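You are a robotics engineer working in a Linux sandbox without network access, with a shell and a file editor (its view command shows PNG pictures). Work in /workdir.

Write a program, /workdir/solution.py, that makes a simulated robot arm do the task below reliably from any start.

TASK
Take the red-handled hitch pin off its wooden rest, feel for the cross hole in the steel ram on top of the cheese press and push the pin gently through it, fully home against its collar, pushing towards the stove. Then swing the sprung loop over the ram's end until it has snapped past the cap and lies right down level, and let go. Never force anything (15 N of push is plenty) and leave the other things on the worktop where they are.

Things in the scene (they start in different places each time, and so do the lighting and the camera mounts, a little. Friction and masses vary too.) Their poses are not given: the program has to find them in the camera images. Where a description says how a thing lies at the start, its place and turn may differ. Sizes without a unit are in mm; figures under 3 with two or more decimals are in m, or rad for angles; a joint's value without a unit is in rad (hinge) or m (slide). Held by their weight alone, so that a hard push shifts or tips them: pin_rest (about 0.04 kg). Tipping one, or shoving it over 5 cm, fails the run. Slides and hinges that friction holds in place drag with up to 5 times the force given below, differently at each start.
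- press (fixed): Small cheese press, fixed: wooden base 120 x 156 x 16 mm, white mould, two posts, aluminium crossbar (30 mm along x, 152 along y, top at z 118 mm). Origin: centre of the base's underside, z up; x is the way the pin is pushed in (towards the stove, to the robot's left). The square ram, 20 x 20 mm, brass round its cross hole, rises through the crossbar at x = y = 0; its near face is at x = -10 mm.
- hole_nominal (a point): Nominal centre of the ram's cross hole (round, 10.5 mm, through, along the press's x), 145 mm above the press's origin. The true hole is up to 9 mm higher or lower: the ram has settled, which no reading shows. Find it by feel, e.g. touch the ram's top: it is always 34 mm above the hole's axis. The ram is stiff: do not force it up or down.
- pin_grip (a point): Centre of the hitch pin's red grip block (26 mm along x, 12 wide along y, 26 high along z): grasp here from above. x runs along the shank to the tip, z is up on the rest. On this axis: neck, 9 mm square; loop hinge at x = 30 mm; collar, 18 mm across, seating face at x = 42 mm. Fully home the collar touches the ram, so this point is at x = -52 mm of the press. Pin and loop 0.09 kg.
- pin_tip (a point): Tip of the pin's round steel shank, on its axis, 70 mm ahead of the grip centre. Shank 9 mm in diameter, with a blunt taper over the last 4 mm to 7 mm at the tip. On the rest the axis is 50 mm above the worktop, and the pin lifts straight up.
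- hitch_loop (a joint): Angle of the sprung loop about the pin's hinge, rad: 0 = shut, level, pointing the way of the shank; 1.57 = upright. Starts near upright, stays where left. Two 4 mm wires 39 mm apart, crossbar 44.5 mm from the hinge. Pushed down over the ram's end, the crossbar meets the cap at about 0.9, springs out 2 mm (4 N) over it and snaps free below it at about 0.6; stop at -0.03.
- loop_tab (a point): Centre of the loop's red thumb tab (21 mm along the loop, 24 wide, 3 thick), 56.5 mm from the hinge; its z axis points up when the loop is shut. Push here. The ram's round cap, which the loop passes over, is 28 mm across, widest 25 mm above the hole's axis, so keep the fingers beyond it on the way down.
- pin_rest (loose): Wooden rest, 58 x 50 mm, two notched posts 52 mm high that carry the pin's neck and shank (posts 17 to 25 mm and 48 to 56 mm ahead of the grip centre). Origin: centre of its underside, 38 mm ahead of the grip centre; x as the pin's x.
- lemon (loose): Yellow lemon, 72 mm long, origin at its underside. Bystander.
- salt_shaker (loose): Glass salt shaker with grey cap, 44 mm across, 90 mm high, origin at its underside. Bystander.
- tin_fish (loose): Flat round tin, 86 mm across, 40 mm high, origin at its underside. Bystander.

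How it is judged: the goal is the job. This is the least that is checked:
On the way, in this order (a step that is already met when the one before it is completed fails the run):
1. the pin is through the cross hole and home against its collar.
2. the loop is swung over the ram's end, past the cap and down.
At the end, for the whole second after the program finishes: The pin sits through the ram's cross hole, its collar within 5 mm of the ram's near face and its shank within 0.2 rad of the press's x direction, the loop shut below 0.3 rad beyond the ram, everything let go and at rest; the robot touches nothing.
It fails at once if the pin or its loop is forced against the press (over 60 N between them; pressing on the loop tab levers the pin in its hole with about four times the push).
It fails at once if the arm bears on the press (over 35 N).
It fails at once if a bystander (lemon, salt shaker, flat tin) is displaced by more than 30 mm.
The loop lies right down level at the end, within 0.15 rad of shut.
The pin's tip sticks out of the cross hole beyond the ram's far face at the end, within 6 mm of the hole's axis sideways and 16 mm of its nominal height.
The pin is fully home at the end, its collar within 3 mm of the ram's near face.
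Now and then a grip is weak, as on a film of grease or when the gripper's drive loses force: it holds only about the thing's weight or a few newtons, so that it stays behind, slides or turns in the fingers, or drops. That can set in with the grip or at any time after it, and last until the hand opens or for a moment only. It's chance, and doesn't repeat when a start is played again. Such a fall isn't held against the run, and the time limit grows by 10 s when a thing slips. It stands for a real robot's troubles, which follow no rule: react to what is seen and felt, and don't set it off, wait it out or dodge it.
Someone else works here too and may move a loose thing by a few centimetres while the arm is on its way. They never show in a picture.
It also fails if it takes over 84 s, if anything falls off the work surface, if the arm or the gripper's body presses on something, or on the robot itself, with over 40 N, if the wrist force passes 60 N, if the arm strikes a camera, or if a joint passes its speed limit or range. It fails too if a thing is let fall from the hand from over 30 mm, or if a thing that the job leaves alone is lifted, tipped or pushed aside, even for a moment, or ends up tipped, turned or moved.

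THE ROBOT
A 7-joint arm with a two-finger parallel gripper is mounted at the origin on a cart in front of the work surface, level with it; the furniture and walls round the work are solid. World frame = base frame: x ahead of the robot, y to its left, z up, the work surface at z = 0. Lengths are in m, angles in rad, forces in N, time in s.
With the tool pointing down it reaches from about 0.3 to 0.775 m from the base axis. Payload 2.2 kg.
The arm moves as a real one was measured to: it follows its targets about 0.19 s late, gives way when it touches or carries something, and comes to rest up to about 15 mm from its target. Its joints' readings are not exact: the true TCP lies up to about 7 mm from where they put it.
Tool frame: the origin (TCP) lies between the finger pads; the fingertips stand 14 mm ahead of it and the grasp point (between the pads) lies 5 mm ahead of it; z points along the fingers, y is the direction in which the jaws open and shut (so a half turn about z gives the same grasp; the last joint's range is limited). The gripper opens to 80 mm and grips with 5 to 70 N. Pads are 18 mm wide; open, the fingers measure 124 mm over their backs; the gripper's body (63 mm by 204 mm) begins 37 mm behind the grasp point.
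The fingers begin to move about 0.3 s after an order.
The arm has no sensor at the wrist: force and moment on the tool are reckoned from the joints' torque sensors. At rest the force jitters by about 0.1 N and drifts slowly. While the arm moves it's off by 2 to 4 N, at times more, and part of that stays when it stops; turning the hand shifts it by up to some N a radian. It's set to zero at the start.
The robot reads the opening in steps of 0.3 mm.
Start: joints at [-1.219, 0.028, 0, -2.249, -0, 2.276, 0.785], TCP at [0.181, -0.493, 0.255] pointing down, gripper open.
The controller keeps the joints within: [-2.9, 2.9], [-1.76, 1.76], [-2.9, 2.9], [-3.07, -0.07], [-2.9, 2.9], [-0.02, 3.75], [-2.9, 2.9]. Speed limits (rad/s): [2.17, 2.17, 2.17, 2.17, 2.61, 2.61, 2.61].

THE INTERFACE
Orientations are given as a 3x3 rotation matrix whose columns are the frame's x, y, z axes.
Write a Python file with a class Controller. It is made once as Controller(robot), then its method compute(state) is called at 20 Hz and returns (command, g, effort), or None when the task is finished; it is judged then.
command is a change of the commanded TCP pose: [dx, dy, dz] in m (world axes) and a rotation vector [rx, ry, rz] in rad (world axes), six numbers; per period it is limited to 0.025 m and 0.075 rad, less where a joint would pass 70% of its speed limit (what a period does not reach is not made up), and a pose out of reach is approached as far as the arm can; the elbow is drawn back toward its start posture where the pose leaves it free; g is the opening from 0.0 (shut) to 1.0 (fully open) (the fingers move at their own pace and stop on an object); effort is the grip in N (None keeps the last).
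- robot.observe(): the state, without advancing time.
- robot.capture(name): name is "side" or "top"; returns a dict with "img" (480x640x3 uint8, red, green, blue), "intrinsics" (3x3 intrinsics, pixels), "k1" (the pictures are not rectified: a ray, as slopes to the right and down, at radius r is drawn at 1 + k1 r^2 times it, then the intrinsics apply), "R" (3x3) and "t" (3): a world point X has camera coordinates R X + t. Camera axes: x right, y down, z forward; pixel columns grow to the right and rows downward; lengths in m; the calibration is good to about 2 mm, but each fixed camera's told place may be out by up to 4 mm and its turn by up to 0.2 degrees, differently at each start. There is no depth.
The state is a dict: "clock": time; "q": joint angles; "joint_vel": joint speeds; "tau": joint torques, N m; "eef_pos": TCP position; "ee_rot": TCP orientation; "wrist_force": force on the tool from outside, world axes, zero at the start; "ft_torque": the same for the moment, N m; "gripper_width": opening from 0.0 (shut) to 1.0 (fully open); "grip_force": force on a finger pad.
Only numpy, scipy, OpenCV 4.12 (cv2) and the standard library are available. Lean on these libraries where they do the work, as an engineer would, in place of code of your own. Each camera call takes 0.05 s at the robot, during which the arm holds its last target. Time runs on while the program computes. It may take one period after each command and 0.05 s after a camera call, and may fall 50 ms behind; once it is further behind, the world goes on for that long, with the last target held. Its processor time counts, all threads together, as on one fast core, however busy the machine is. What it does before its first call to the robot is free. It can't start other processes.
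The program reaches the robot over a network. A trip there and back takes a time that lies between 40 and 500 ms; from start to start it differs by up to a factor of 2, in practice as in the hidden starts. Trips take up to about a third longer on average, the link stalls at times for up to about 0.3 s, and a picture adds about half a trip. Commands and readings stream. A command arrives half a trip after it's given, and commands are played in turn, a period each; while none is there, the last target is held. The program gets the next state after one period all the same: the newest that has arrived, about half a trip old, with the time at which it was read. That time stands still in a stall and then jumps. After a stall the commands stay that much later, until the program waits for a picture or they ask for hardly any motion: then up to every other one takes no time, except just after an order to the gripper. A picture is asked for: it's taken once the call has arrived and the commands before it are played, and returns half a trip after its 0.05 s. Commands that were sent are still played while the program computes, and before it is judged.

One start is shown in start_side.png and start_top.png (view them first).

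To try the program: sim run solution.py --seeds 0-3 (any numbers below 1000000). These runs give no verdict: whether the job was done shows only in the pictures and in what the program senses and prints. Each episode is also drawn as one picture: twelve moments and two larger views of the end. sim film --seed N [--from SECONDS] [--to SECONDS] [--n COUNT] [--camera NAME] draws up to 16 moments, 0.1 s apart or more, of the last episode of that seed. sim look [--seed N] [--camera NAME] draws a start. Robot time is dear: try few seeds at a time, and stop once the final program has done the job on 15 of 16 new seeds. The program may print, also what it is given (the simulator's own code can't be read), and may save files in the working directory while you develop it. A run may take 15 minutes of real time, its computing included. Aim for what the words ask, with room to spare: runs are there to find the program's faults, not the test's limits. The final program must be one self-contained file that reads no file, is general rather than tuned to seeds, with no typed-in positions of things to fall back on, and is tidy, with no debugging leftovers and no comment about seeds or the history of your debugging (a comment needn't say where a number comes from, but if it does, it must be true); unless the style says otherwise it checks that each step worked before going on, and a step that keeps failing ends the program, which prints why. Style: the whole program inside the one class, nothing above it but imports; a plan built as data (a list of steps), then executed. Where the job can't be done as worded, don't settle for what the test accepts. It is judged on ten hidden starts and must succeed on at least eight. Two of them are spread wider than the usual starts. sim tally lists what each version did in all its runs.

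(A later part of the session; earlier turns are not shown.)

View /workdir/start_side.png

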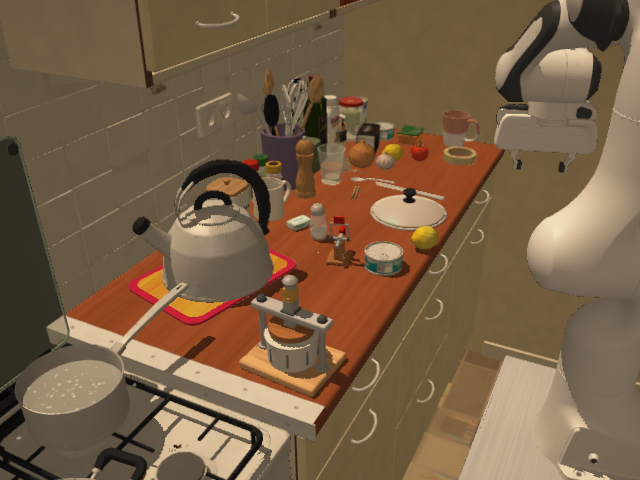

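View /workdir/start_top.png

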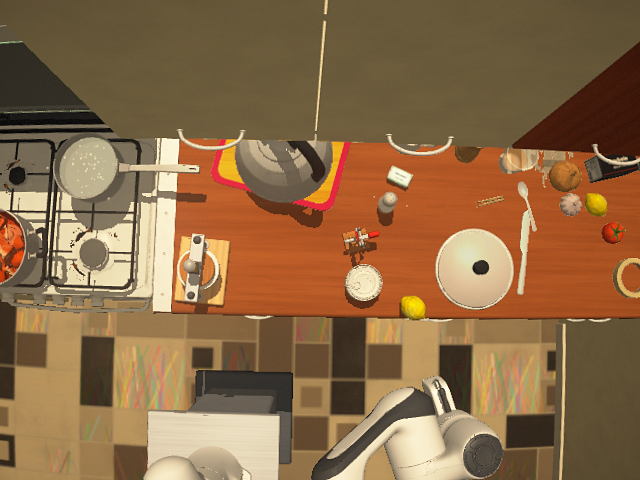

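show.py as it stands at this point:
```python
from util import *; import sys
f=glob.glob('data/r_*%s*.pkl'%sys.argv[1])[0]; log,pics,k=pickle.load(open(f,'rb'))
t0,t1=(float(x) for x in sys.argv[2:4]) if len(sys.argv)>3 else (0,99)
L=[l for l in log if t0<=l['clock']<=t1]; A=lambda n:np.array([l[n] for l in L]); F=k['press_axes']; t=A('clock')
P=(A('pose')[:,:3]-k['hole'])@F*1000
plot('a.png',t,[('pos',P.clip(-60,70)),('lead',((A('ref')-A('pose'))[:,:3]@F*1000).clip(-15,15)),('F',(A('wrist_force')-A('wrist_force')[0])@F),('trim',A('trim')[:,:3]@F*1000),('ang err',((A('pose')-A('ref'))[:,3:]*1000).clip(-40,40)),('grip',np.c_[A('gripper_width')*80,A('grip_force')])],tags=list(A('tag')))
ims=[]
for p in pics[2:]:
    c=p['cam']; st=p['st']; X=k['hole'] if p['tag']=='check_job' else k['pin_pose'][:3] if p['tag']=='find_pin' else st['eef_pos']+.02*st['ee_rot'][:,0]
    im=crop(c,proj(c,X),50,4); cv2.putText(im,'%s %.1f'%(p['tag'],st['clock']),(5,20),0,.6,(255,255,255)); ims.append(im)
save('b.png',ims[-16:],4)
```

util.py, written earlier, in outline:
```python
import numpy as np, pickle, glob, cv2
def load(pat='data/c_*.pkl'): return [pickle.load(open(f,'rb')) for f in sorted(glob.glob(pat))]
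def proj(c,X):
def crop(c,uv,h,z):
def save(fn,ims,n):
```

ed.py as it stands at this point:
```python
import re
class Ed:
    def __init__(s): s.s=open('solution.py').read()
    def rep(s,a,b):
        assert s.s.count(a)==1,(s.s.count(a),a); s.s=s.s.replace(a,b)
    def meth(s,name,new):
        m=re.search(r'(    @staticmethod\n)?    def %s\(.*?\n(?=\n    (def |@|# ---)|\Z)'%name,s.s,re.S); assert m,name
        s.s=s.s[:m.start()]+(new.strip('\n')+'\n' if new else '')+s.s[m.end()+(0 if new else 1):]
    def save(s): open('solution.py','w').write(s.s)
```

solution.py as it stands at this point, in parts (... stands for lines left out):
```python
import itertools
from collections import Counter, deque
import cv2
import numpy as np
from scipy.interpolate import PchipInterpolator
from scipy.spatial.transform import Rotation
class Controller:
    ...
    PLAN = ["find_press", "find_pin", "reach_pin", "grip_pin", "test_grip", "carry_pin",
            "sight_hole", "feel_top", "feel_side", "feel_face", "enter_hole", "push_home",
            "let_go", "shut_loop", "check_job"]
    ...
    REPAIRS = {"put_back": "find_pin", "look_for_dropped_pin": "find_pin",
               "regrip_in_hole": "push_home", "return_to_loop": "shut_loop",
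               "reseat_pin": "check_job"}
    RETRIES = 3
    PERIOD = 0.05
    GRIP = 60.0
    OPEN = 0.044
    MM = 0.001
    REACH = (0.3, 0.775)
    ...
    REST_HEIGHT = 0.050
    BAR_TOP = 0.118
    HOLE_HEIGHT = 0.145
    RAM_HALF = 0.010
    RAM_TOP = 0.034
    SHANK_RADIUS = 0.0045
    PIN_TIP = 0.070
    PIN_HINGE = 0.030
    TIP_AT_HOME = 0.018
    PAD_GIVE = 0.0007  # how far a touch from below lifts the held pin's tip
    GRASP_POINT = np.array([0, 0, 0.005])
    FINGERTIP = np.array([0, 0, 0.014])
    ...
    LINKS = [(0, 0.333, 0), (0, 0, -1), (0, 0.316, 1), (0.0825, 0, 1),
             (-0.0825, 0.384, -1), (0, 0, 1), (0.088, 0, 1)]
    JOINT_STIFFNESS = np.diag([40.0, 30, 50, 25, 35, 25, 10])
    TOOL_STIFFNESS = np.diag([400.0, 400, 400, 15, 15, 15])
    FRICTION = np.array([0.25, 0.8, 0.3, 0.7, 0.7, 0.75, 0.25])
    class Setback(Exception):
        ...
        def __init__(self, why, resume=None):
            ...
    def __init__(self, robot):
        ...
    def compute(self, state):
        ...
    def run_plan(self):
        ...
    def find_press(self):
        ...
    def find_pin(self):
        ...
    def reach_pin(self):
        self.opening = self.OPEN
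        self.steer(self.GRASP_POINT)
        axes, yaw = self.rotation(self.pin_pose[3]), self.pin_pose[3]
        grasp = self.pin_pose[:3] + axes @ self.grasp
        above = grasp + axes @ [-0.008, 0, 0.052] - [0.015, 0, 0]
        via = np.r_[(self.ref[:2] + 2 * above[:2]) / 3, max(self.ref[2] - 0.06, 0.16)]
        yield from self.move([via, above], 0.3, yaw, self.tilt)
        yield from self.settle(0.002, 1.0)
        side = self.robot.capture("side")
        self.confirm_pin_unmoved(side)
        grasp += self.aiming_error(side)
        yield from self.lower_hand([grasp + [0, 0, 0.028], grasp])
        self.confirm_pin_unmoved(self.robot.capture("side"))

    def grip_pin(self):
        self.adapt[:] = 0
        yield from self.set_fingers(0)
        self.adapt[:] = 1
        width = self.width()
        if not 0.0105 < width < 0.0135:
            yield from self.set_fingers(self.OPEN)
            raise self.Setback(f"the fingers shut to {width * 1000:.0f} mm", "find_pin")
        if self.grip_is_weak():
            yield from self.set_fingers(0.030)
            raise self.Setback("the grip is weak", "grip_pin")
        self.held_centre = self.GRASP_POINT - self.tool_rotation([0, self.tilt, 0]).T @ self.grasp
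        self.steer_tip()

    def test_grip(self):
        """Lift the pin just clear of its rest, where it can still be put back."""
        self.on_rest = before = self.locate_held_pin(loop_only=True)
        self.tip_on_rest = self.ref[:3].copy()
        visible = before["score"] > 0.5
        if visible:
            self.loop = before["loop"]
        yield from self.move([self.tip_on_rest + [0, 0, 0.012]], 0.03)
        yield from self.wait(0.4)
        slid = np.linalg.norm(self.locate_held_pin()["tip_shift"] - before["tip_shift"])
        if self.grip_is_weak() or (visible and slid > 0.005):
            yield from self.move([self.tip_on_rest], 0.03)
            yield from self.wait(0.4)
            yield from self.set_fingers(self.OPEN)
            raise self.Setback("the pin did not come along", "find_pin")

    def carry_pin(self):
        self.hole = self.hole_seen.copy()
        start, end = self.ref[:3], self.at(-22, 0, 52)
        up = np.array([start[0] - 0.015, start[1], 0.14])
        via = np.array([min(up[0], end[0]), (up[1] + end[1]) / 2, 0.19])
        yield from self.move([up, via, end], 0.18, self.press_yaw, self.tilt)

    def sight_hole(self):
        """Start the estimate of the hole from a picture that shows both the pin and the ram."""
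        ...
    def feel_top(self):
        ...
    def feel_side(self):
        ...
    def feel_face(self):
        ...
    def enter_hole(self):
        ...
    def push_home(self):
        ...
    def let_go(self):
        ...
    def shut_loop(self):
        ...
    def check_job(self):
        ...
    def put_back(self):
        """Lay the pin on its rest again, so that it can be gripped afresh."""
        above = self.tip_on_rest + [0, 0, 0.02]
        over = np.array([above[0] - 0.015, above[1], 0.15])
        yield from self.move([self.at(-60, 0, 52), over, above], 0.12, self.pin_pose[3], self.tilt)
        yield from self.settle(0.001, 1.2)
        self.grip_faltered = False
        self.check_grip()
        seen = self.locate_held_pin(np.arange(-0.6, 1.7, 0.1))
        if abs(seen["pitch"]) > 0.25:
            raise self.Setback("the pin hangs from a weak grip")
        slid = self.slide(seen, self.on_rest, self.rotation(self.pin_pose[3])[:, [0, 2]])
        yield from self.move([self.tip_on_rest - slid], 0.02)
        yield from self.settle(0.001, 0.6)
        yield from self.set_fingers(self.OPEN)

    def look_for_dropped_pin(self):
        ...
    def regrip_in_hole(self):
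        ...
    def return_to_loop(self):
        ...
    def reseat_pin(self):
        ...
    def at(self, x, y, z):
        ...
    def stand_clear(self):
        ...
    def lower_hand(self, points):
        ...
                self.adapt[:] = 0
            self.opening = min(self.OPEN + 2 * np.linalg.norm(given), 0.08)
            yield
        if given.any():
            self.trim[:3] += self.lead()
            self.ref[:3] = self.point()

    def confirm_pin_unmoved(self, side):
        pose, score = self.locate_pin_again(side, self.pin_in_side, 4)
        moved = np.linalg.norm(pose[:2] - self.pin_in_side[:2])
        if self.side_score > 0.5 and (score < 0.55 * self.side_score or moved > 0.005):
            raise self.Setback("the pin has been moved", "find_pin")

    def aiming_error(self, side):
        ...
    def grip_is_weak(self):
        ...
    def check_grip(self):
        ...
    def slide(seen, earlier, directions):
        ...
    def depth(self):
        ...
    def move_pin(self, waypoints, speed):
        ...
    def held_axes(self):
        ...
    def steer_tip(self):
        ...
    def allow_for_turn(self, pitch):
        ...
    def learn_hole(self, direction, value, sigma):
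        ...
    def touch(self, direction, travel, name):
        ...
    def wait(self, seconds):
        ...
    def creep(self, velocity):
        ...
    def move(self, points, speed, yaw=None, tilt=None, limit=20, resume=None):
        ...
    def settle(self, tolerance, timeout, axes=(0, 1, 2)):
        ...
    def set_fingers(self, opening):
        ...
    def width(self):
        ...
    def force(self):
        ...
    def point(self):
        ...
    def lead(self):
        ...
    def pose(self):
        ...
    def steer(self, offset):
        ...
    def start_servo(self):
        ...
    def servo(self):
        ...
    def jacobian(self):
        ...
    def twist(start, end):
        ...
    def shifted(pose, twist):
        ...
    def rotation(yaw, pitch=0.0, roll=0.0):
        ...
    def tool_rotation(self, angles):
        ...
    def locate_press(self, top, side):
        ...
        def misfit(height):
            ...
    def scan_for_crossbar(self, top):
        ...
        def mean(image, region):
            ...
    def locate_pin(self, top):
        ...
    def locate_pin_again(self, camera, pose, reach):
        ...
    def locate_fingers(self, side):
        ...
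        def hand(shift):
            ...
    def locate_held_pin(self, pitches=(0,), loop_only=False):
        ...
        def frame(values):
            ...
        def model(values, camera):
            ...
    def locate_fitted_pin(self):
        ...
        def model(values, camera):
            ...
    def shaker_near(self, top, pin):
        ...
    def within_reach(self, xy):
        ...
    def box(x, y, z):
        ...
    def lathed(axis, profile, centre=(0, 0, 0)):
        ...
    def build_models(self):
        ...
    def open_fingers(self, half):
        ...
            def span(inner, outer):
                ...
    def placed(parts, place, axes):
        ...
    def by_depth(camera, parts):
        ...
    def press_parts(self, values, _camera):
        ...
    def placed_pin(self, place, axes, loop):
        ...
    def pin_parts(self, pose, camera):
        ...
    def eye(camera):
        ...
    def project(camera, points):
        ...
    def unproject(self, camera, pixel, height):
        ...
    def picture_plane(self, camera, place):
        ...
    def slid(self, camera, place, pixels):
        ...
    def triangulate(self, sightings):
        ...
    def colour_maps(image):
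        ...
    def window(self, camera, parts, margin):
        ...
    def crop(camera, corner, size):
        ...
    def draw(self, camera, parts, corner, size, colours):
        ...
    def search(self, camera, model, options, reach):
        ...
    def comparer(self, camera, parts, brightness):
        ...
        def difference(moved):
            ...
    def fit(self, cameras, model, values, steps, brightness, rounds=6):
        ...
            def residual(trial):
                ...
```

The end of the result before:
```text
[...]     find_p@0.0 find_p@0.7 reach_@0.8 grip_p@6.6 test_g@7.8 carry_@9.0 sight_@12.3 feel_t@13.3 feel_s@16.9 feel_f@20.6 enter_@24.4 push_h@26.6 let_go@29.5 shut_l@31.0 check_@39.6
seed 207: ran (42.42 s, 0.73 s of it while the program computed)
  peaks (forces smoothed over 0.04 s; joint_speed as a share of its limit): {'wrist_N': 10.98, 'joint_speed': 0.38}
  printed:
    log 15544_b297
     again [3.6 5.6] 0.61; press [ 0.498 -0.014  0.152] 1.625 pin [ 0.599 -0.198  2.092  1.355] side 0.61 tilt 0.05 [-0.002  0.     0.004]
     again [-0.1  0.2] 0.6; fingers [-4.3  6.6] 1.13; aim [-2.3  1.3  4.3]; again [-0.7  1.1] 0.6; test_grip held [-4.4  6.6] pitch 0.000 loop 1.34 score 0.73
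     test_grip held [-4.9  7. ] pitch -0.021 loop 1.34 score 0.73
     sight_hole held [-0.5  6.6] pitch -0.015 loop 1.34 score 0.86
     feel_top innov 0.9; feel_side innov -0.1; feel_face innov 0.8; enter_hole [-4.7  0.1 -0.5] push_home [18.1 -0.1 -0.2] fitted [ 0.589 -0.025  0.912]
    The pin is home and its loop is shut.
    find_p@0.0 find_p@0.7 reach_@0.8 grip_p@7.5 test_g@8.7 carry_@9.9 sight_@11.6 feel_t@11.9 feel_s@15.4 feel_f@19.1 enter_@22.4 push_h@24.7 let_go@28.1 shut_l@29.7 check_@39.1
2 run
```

```bash
cd /workdir; cat > inject.py <<'E'

Logged = Controller
class Controller(Logged):
    done = False; looks = 0; loops = 0
    def compute(s, st):
        r = Logged.compute(s, st)
        if r is None: return r
        if s.tag == WHEN and not s.done and not getattr(s, 'weak', False): s.weak = True
        if getattr(s, 'weak', False) and r[1] > 0: s.weak, s.done = False, True
        return r[0], r[1], (EFFORT if getattr(s, 'weak', False) else r[2])
    def creep(s, v):
        if EXTRA and s.tag == 'shut_loop' and s.looks == 0:
            s.forces.extend([s.force() + [0, 0, 9]] * 3); return
        yield from Logged.creep(s, v)
    def locate_fitted_pin(s):
        r = Logged.locate_fitted_pin(s); s.looks += 1
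        return (0.005, r[1], r[2]) if EXTRA and s.looks == 2 else r
E
(cat solution.py devtail.py inject.py; echo "WHEN,EFFORT,EXTRA='feel_top',12,False") > injA.py
(cat solution.py devtail.py inject.py; echo "WHEN,EFFORT,EXTRA='push_home',5,True") > injB.py
sim run injA.py --seeds 5; sim run injB.py --seeds 6
```

```text
seed 5: ran (56.88 s, 0.87 s of it while the program computed)
  peaks (forces smoothed over 0.04 s; joint_speed as a share of its limit): {'wrist_N': 8.09, 'joint_speed': 0.42}
  printed:
    log 15601_fb67
     again [ 2.6 -0.3] 0.78; press [ 0.521 -0.022  0.138] 1.42 pin [ 0.512 -0.45   1.064  1.459] side 0.78 tilt 0.0 [-0.002  0.     0.009]
     again [-0.3  0.6] 0.77; fingers [-2.6  3.8] 1.55; aim [-2.  -0.4  3.4]; again [-0.2  0.1] 0.74; test_grip held [-1.8  3.9] pitch 0.000 loop 1.46 score 0.76
     test_grip held [-2.1  3.1] pitch -0.007 loop 1.46 score 0.81
     sight_hole held [1.5 3.3] pitch -0.008 loop 1.46 score 0.90
    feel_top: the grip faltered; going on with sight_hole.
     sight_hole held [1.2 4.5] pitch -0.012 loop 1.46 score 0.91
    sight_hole: the grip stays weak; going on with put_back.
     put_back held [-1.7  5.2] pitch -0.005 loop 1.46 score 0.79
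     again [ 3. -2.] 0.39; press [ 0.521 -0.022  0.138] 1.42 pin [ 0.513 -0.45   1.068  1.507] side 0.39 tilt 0.0 [-0.002  0.     0.009]
     again [-0.3  1. ] 0.38; fingers [-2.7  3.7] 1.55; aim [0. 0. 0.]; again [-0.6 -1.2] 0.4;grip_pin: the fingers shut to 25 mm; going on with find_pin.
     again [ 2.9 -2.1] 0.39; press [ 0.521 -0.022  0.138] 1.42 pin [ 0.512 -0.45   1.055  1.514] side 0.39 tilt 0.0 [-0.002  0.     0.009]
     again [-0.4  1.1] 0.38; fingers [-2.7  3.6] 1.53; aim [0. 0. 0.]; again [-0.2 -0.2] 0.39;grip_pin: the fingers shut to 25 mm; going on with find_pin.
     again [ 2.8 -1.4] 0.41; press [ 0.521 -0.022  0.138] 1.42 pin [ 0.511 -0.449  1.031  1.5  ] side 0.41 tilt 0.0 [-0.002  0.     0.009]
     again [-0.   0.8] 0.39; fingers [-2.6  3.5] 1.56; aim [0. 0. 0.]; again [-0.1  0.4] 0.4;grip_pin: the fingers shut to 25 mm; going on with find_pin.
     again [ 3.1 -1.7] 0.4; press [ 0.521 -0.022  0.138] 1.42 pin [ 0.51  -0.448  1.02   1.516] side 0.4 tilt 0.0 [-0.002  0.     0.009]
     again [-0.2  0.9] 0.39; fingers [-2.6  3.5] 1.55; aim [0. 0. 0.]; again [0.3 0.6] 0.39;Giving up at grip_pin: the fingers shut to 25 mm.
    find_p@0.0 find_p@0.8 reach_@0.8 grip_p@6.1 test_g@7.1 carry_@8.4 sight_@11.4 feel_t@12.3 sight_@12.6 put_ba@13.0 find_p@21.3 reach_@23.6 grip_p@28.0 find_p@29.5 reach_@31.9 grip_p@36.4 find_p@37.9 reach_@40.3 grip_p@45.5 find_p@46.9 reach_@49.3 grip_p@53.9
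seed 5 drawn, picture: /workdir/pics/film_32_5.png
1 run
seed 6: ran (60.11 s, 1.01 s of it while the program computed)
  peaks (forces smoothed over 0.04 s; joint_speed as a share of its limit): {'wrist_N': 10.2, 'joint_speed': 0.42}
  printed:
    log 15660_660a
     again [-0.5  0.2] 0.83; press [ 0.485 -0.048  0.155] 1.479 pin [ 0.526 -0.359  1.634  1.463] side 0.83 tilt 0.16 [-0.002  0.     0.004]
     again [-0.   0.2] 0.82; fingers [-2.2  3.6] 1.54; aim [-2.1  1.6  2.8]; again [-0.2  1.2] 0.83; test_grip held [-2.2  4.5] pitch 0.000 loop 1.47 score 0.84
     test_grip held [-2.5  3.6] pitch -0.004 loop 1.47 score 0.85
     sight_hole held [0.3 4.7] pitch 0.001 loop 1.47 score 0.88
     feel_top innov -1.0; feel_side innov 0.1; feel_face innov 0.4; enter_hole [-4.9  0.2  0. ] push_home [18.1  0.1  0.3] fitted [0.058 0.522 0.817]
    check_job: the loop stands at 0.52 rad; going on with return_to_loop.
     fitted [ 0.47  -0.022  0.901]
    check_job: the collar is 5.0 mm from the ram; going on with reseat_pin.
     fitted [ 0.554 -0.026  0.893]
    The pin is home and its loop is shut.
    find_p@0.0 find_p@0.7 reach_@0.7 grip_p@6.4 test_g@7.4 carry_@8.7 sight_@11.0 feel_t@11.9 feel_s@15.3 feel_f@19.0 enter_@22.8 push_h@25.2 let_go@28.5 shut_l@30.2 check_@36.8 return@38.2 shut_l@40.3 check_@48.4 reseat@49.8 check_@56.9
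seed 6 drawn, picture: /workdir/pics/film_33_6.png
1 run
```

```bash
cd /workdir; python3 show.py fb67 12 24; python3 -c "
from util import *
log,pics,k=load('data/r_*fb67.pkl')[0]
ims=[]
for p in pics[:13]:
    if p['tag']=='sight_hole': continue
    im=crop(p['cam'],proj(p['cam'],k['pin_pose'][:3]+[0.01,.02,.01]),32,6); cv2.putText(im,'%s %.1f'%(p['tag'],p['st']['clock']),(5,20),0,.6,(255,255,255)); ims.append(im)
save('b.png',ims,4)
np.set_printoptions(suppress=True,precision=1)
for l in [l for l in log if 6.5<l['clock']<8.5 or 17.5<l['clock']<21.6][::4]: print(round(l['clock'],1),l['tag'],(l['ref'][:3]-[.5,-.4,0])*1000,(l['pose'][:3]-[.5,-.4,0])*1000,l['wrist_force'],round(l['gripper_width']*80,1))
"
```

View /workdir/b.png

```text
6.5 grip_pin [ 10.6 -53.7  62.4] [ 11.1 -54.7  63. ] [ 0.6 -5.8  0.1] 43.9
6.7 grip_pin [ 10.6 -53.7  62.4] [ 11.1 -54.6  62.9] [ 0.6 -6.4  0.1] 33.2
6.9 grip_pin [ 10.6 -53.7  62.4] [ 11.2 -54.5  62.8] [ 0.8 -6.4 -0. ] 13.4
7.1 test_grip [45.6  9.3 53.6] [46.3  8.3 53.6] [ 0.3 -6.   0.3] 11.4
7.5 test_grip [45.6  9.3 56.2] [46.3  8.3 53.6] [ 0.1 -6.3  0.4] 11.4
7.7 test_grip [45.6  9.3 61.5] [46.3  8.4 53.8] [ 0.4 -6.2 -1.2] 11.4
7.8 test_grip [45.6  9.3 64.9] [47.2  8.1 56.3] [-0.1 -6.8 -2.3] 11.4
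8.1 test_grip [45.6  9.3 65.4] [48.   7.5 62.4] [ 0.2 -6.3 -1.3] 11.4
8.2 test_grip [45.6  9.3 65.4] [47.4  7.5 66.1] [-0.4 -5.7 -0.6] 11.4
17.5 put_back [45.6  9.3 73.4] [44.3 10.4 70.4] [-0.1 -6.1 -2. ] 11.7
17.7 put_back [45.6  9.3 73.4] [47.2  8.8 73.5] [-0.3 -6.2 -1.8] 11.7
17.9 put_back [45.6  9.3 73.4] [48.2  8.3 74.9] [-0.3 -6.4 -2.1] 11.7
18.1 put_back [45.6  9.3 73.4] [47.5  9.  73.9] [-0.2 -7.  -2.2] 11.7
18.3 put_back [45.6  9.3 73.4] [46.4  9.5 72.7] [-0.5 -6.8 -1.3] 11.7
18.6 put_back [45.6  9.3 72.8] [46.3  9.5 73.7] [-0.7 -6.6 -1.1] 11.7
18.9 put_back [45.6  9.3 70.7] [46.3  9.6 73.8] [-0.6 -6.6 -1.1] 11.7
19.1 put_back [45.6  9.3 67.1] [45.1 10.2 72.7] [-0.9 -6.6 -0.7] 11.7
19.2 put_back [45.6  9.3 63.2] [44.3 10.7 70.7] [-1.1 -6.1  0. ] 11.7
19.4 put_back [45.6  9.3 59.3] [43.9 11.2 66.3] [ 0.4 -6.7  0.2] 11.7
19.6 put_back [45.6  9.4 56.3] [44.  11.2 61.3] [ 0.2 -6.6  3.1] 11.7
19.9 put_back [45.6  9.4 55. ] [45.1 10.  61.2] [ 0.7 -6.3  2.8] 11.7
20.1 put_back [45.6  9.4 54.9] [45.7  9.4 61. ] [-0.2 -6.2  4.3] 11.7
20.2 put_back [45.6  9.4 54.9] [45.9  9.3 60.7] [-0.4 -5.8  5.5] 11.7
20.4 put_back [45.6  9.4 54.9] [45.9  9.3 60.5] [-0.8 -5.5  6.6] 11.7
20.6 put_back [45.6  9.4 54.9] [45.9  9.2 60.3] [-0.8 -5.5  7.6] 11.4
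20.9 put_back [45.6  9.4 54.9] [45.9  9.2 60.1] [-1.2 -5.4  8.9] 11.4
21.1 put_back [45.6  9.4 54.9] [45.7  9.1 54.4] [ 1.2 -7.1  0.8] 21.4
21.2 put_back [45.6  9.4 54.9] [44.2 10.3 42.9] [ 1.2 -7.1  0.6] 40.9
21.4 find_pin [ 10.7 -53.6  67.6] [ 11.4 -54.   45. ] [ 1.5 -6.2  0.4] 43.9
```

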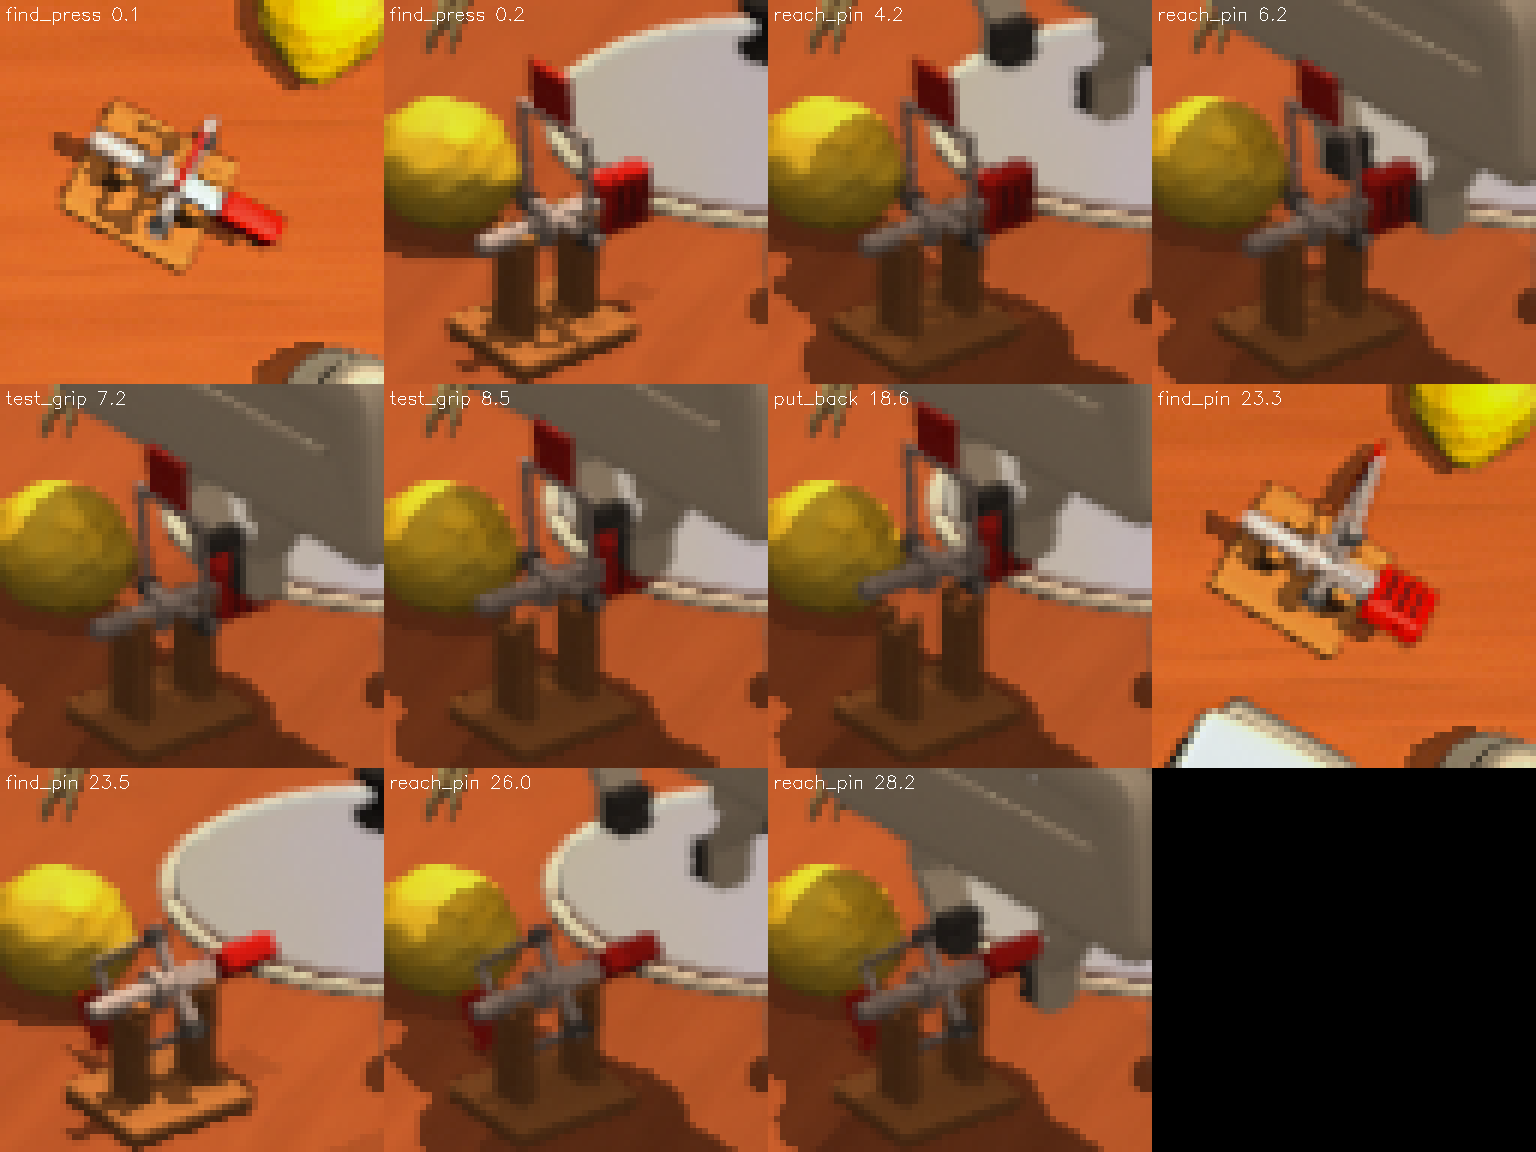

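```bash
cd /workdir; python3 - <<'E'
from ed import Ed
e=Ed()
e.meth('test_grip','''
    def test_grip(self):
        """Lift the pin just clear of its rest, where it can still be put back."""
        self.on_rest = before = self.locate_held_pin(loop_only=True)
        yield
        if self.grip_is_weak():
            yield from self.set_fingers(0.030)
            self.steer(self.GRASP_POINT)
            raise self.Setback("the grip is weak", "grip_pin")
        visible = before["score"] > 0.5
        if visible:
            self.loop = before["loop"]
        self.tip_on_rest = self.point()
        yield from self.move([self.tip_on_rest + [0, 0, 0.011]], 0.02)
        yield from self.wait(0.3)
        slid = np.linalg.norm(self.locate_held_pin()["tip_shift"] - before["tip_shift"])
        if self.grip_is_weak() or (visible and slid > 0.005):
            yield from self.lay_down(self.tip_on_rest)
            raise self.Setback("the pin did not come along", "find_pin")
''')
e.rep('''        if self.grip_is_weak():
            yield from self.set_fingers(0.030)
            raise self.Setback("the grip is weak", "grip_pin")
''','')
e.rep('''            self.steer(self.GRASP_POINT)
            raise self.Setback("the grip is weak"''','''            raise self.Setback("the grip is weak"''')
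e.rep('''        yield from self.move([self.tip_on_rest - slid], 0.02)
        yield from self.settle(0.001, 0.6)
        yield from self.set_fingers(self.OPEN)
''','''        yield from self.lay_down(self.tip_on_rest - slid)
''')
e.rep('''    def confirm_pin_unmoved(''','''    def lay_down(self, tip):
        """Lower the pin into the rest's notches, trying to either side if it meets their rims."""
        _, left, up = self.rotation(self.pin_pose[3]).T
        for offset in (0, 1.3, -1.3, 2.6, -2.6):
            yield from self.move([tip + (offset * left + 9 * up) * self.MM], 0.02)
            yield from self.settle(0.0006, 1.2)
            free = self.force()
            self.adapt[2] = 0
            while (self.point() - tip) @ up > 0.001 and self.lead() @ up > -0.01:
                if (self.force() - free) @ up > 2.5 and self.lead() @ up < -0.004:
                    break
                yield from self.creep(-0.007 * up)
            self.ref[2] = self.point()[2]
            yield from self.wait(0.2)
            self.adapt[2] = 1
            if (self.point() - tip) @ up < 0.003:
                yield from self.set_fingers(self.OPEN)
                return
        raise self.Setback("the pin does not go back on its rest")

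    def confirm_pin_unmoved(''')
e.rep("[self.at(-60, 0, 52), over, above], 0.12","[self.at(-60, 0, 52), over, above], 0.15")
e.save()
s=open('inject.py').read()
s+='''    def push_home(s):
        if getattr(s, 'faked', False): yield from Base.push_home(s); return
        s.faked = True; s.adapt[:] = 0
        yield from s.move([s.at(13, 0, 0)], 0.02); yield from s.wait(.4)
        raise s.Setback('injected', 'regrip_in_hole')
'''
open('inject.py','w').write(s)
E
(cat solution.py devtail.py inject.py; echo "WHEN,EFFORT,EXTRA='feel_top',12,False") > injA.py; sim run injA.py --seeds 5,8 | grep -v drawn
```

```text
seed 5: ran (68.43 s, 1.01 s of it while the program computed)
  peaks (forces smoothed over 0.04 s; joint_speed as a share of its limit): {'wrist_N': 8.42, 'joint_speed': 0.42}
  printed:
    log 15766_dcbc
     again [ 2.6 -0.3] 0.78; press [ 0.521 -0.022  0.138] 1.42 pin [ 0.512 -0.45   1.064  1.459] side 0.78 tilt 0.0 [-0.002  0.     0.009]
     again [-0.2  0.6] 0.77; fingers [-2.6  3.8] 1.54; aim [-2.  -0.4  3.4]; again [-0.2  0. ] 0.74; test_grip held [-1.8  4. ] pitch 0.000 loop 1.46 score 0.76
     test_grip held [-2.1  3.4] pitch -0.006 loop 1.46 score 0.77
     sight_hole held [1.5 3.4] pitch -0.006 loop 1.46 score 0.90
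    feel_top: the grip faltered; going on with sight_hole.
     sight_hole held [1.1 4.5] pitch -0.002 loop 1.46 score 0.91
    sight_hole: the grip stays weak; going on with put_back.
     put_back held [-1.8  5.2] pitch 0.001 loop 1.46 score 0.78
     again [ 2.5 -0.3] 0.79; press [ 0.521 -0.022  0.138] 1.42 pin [ 0.512 -0.449  1.05   1.456] side 0.79 tilt 0.0 [-0.002  0.     0.009]
     again [-0.2  0.5] 0.78; fingers [-2.5  3.6] 1.53; aim [-2.  -0.4  3.3]; again [-0.1  0. ] 0.76; test_grip held [-1.2  4.5] pitch 0.000 loop 1.46 score 0.76
     test_grip held [-1.4  4. ] pitch -0.003 loop 1.46 score 0.79
     sight_hole held [2.  3.7] pitch -0.010 loop 1.46 score 0.90
     feel_top innov -0.6; feel_side innov 0.7; feel_face innov -0.1; enter_hole [-4.7  0.2  0.1]push_home: injected; going on with regrip_in_hole.
     regrip_in_hole held [2.  3.9] pitch 0.002 loop 1.46 score 0.78
     push_home [17.6 -1.   3.1] fitted [ 0.592 -0.047  0.888]
    The pin is home and its loop is shut.
    find_p@0.0 find_p@0.8 reach_@0.8 grip_p@6.1 test_g@7.1 carry_@8.6 sight_@11.6 feel_t@12.5 sight_@12.8 put_ba@13.2 find_p@22.5 reach_@24.8 grip_p@29.2 test_g@30.2 carry_@31.8 sight_@34.7 feel_t@35.8 feel_s@39.3 feel_f@42.8 enter_@46.4 push_h@48.9 regrip@50.4 push_h@52.4 let_go@54.5 shut_l@56.0 check_@64.9
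seed 8: ran (65.01 s, 0.91 s of it while the program computed)
  peaks (forces smoothed over 0.04 s; joint_speed as a share of its limit): {'wrist_N': 11.31, 'joint_speed': 0.46}
  printed:
    log 15767_4aa0
     again [  3.  -11.2] 0.78; press [0.562 0.02  0.154] 1.77 pin [ 0.515 -0.243  1.04   1.26 ] side 0.78 tilt 0.05 [-0.002  0.     0.004]
     again [-0.   0.2] 0.81; fingers [ 3.2 -2.4] 1.13; aim [ 1.2 -2.   1.6]; again [-0.2  0.2] 0.78; test_grip held [ 4.1 -2.1] pitch 0.000 loop 1.28 score 0.81
     test_grip held [ 3.9 -2.8] pitch -0.007 loop 1.28 score 0.81
     sight_hole held [ 2.6 -0.5] pitch -0.005 loop 1.28 score 0.86
    feel_top: the grip faltered; going on with sight_hole.
     sight_hole held [ 3.1 -0.6] pitch -0.007 loop 1.28 score 0.88
    sight_hole: the grip stays weak; going on with put_back.
     put_back held [ 3.4 -1.6] pitch -0.006 loop 1.28 score 0.77
     again [  3.1 -11.3] 0.8; press [0.562 0.02  0.154] 1.77 pin [ 0.516 -0.245  1.025  1.264] side 0.8 tilt 0.05 [-0.002  0.     0.004]
     again [-0.1  0.2] 0.82; fingers [ 2.7 -2.3] 1.12; aim [ 0.9 -1.8  1.7]; again [-0.   0.1] 0.79; test_grip held [ 3.6 -1.1] pitch 0.000 loop 1.27 score 0.81
     test_grip held [ 3.4 -1.3] pitch -0.005 loop 1.27 score 0.80
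     sight_hole held [2.5 0.3] pitch -0.009 loop 1.27 score 0.87
     feel_top innov -2.2; feel_side innov -0.5; feel_face innov 3.0; enter_hole [-5.  -0.3 -0.6]push_home: injected; going on with regrip_in_hole.
     regrip_in_hole held [3.7 0. ] pitch -0.009 loop 1.27 score 0.82
     push_home [17.9 -1.1  2.8] fitted [ 0.436 -0.068  0.888]
    The pin is home and its loop is shut.
    find_p@0.0 find_p@0.7 reach_@0.8 grip_p@6.1 test_g@7.1 carry_@8.6 sight_@10.7 feel_t@11.3 sight_@11.5 put_ba@12.0 find_p@19.4 reach_@21.7 grip_p@26.1 test_g@27.1 carry_@28.7 sight_@30.8 feel_t@31.4 feel_s@35.2 feel_f@39.1 enter_@42.9 push_h@45.2 regrip@46.9 push_h@48.8 let_go@51.4 shut_l@53.1 check_@61.6
2 run
```

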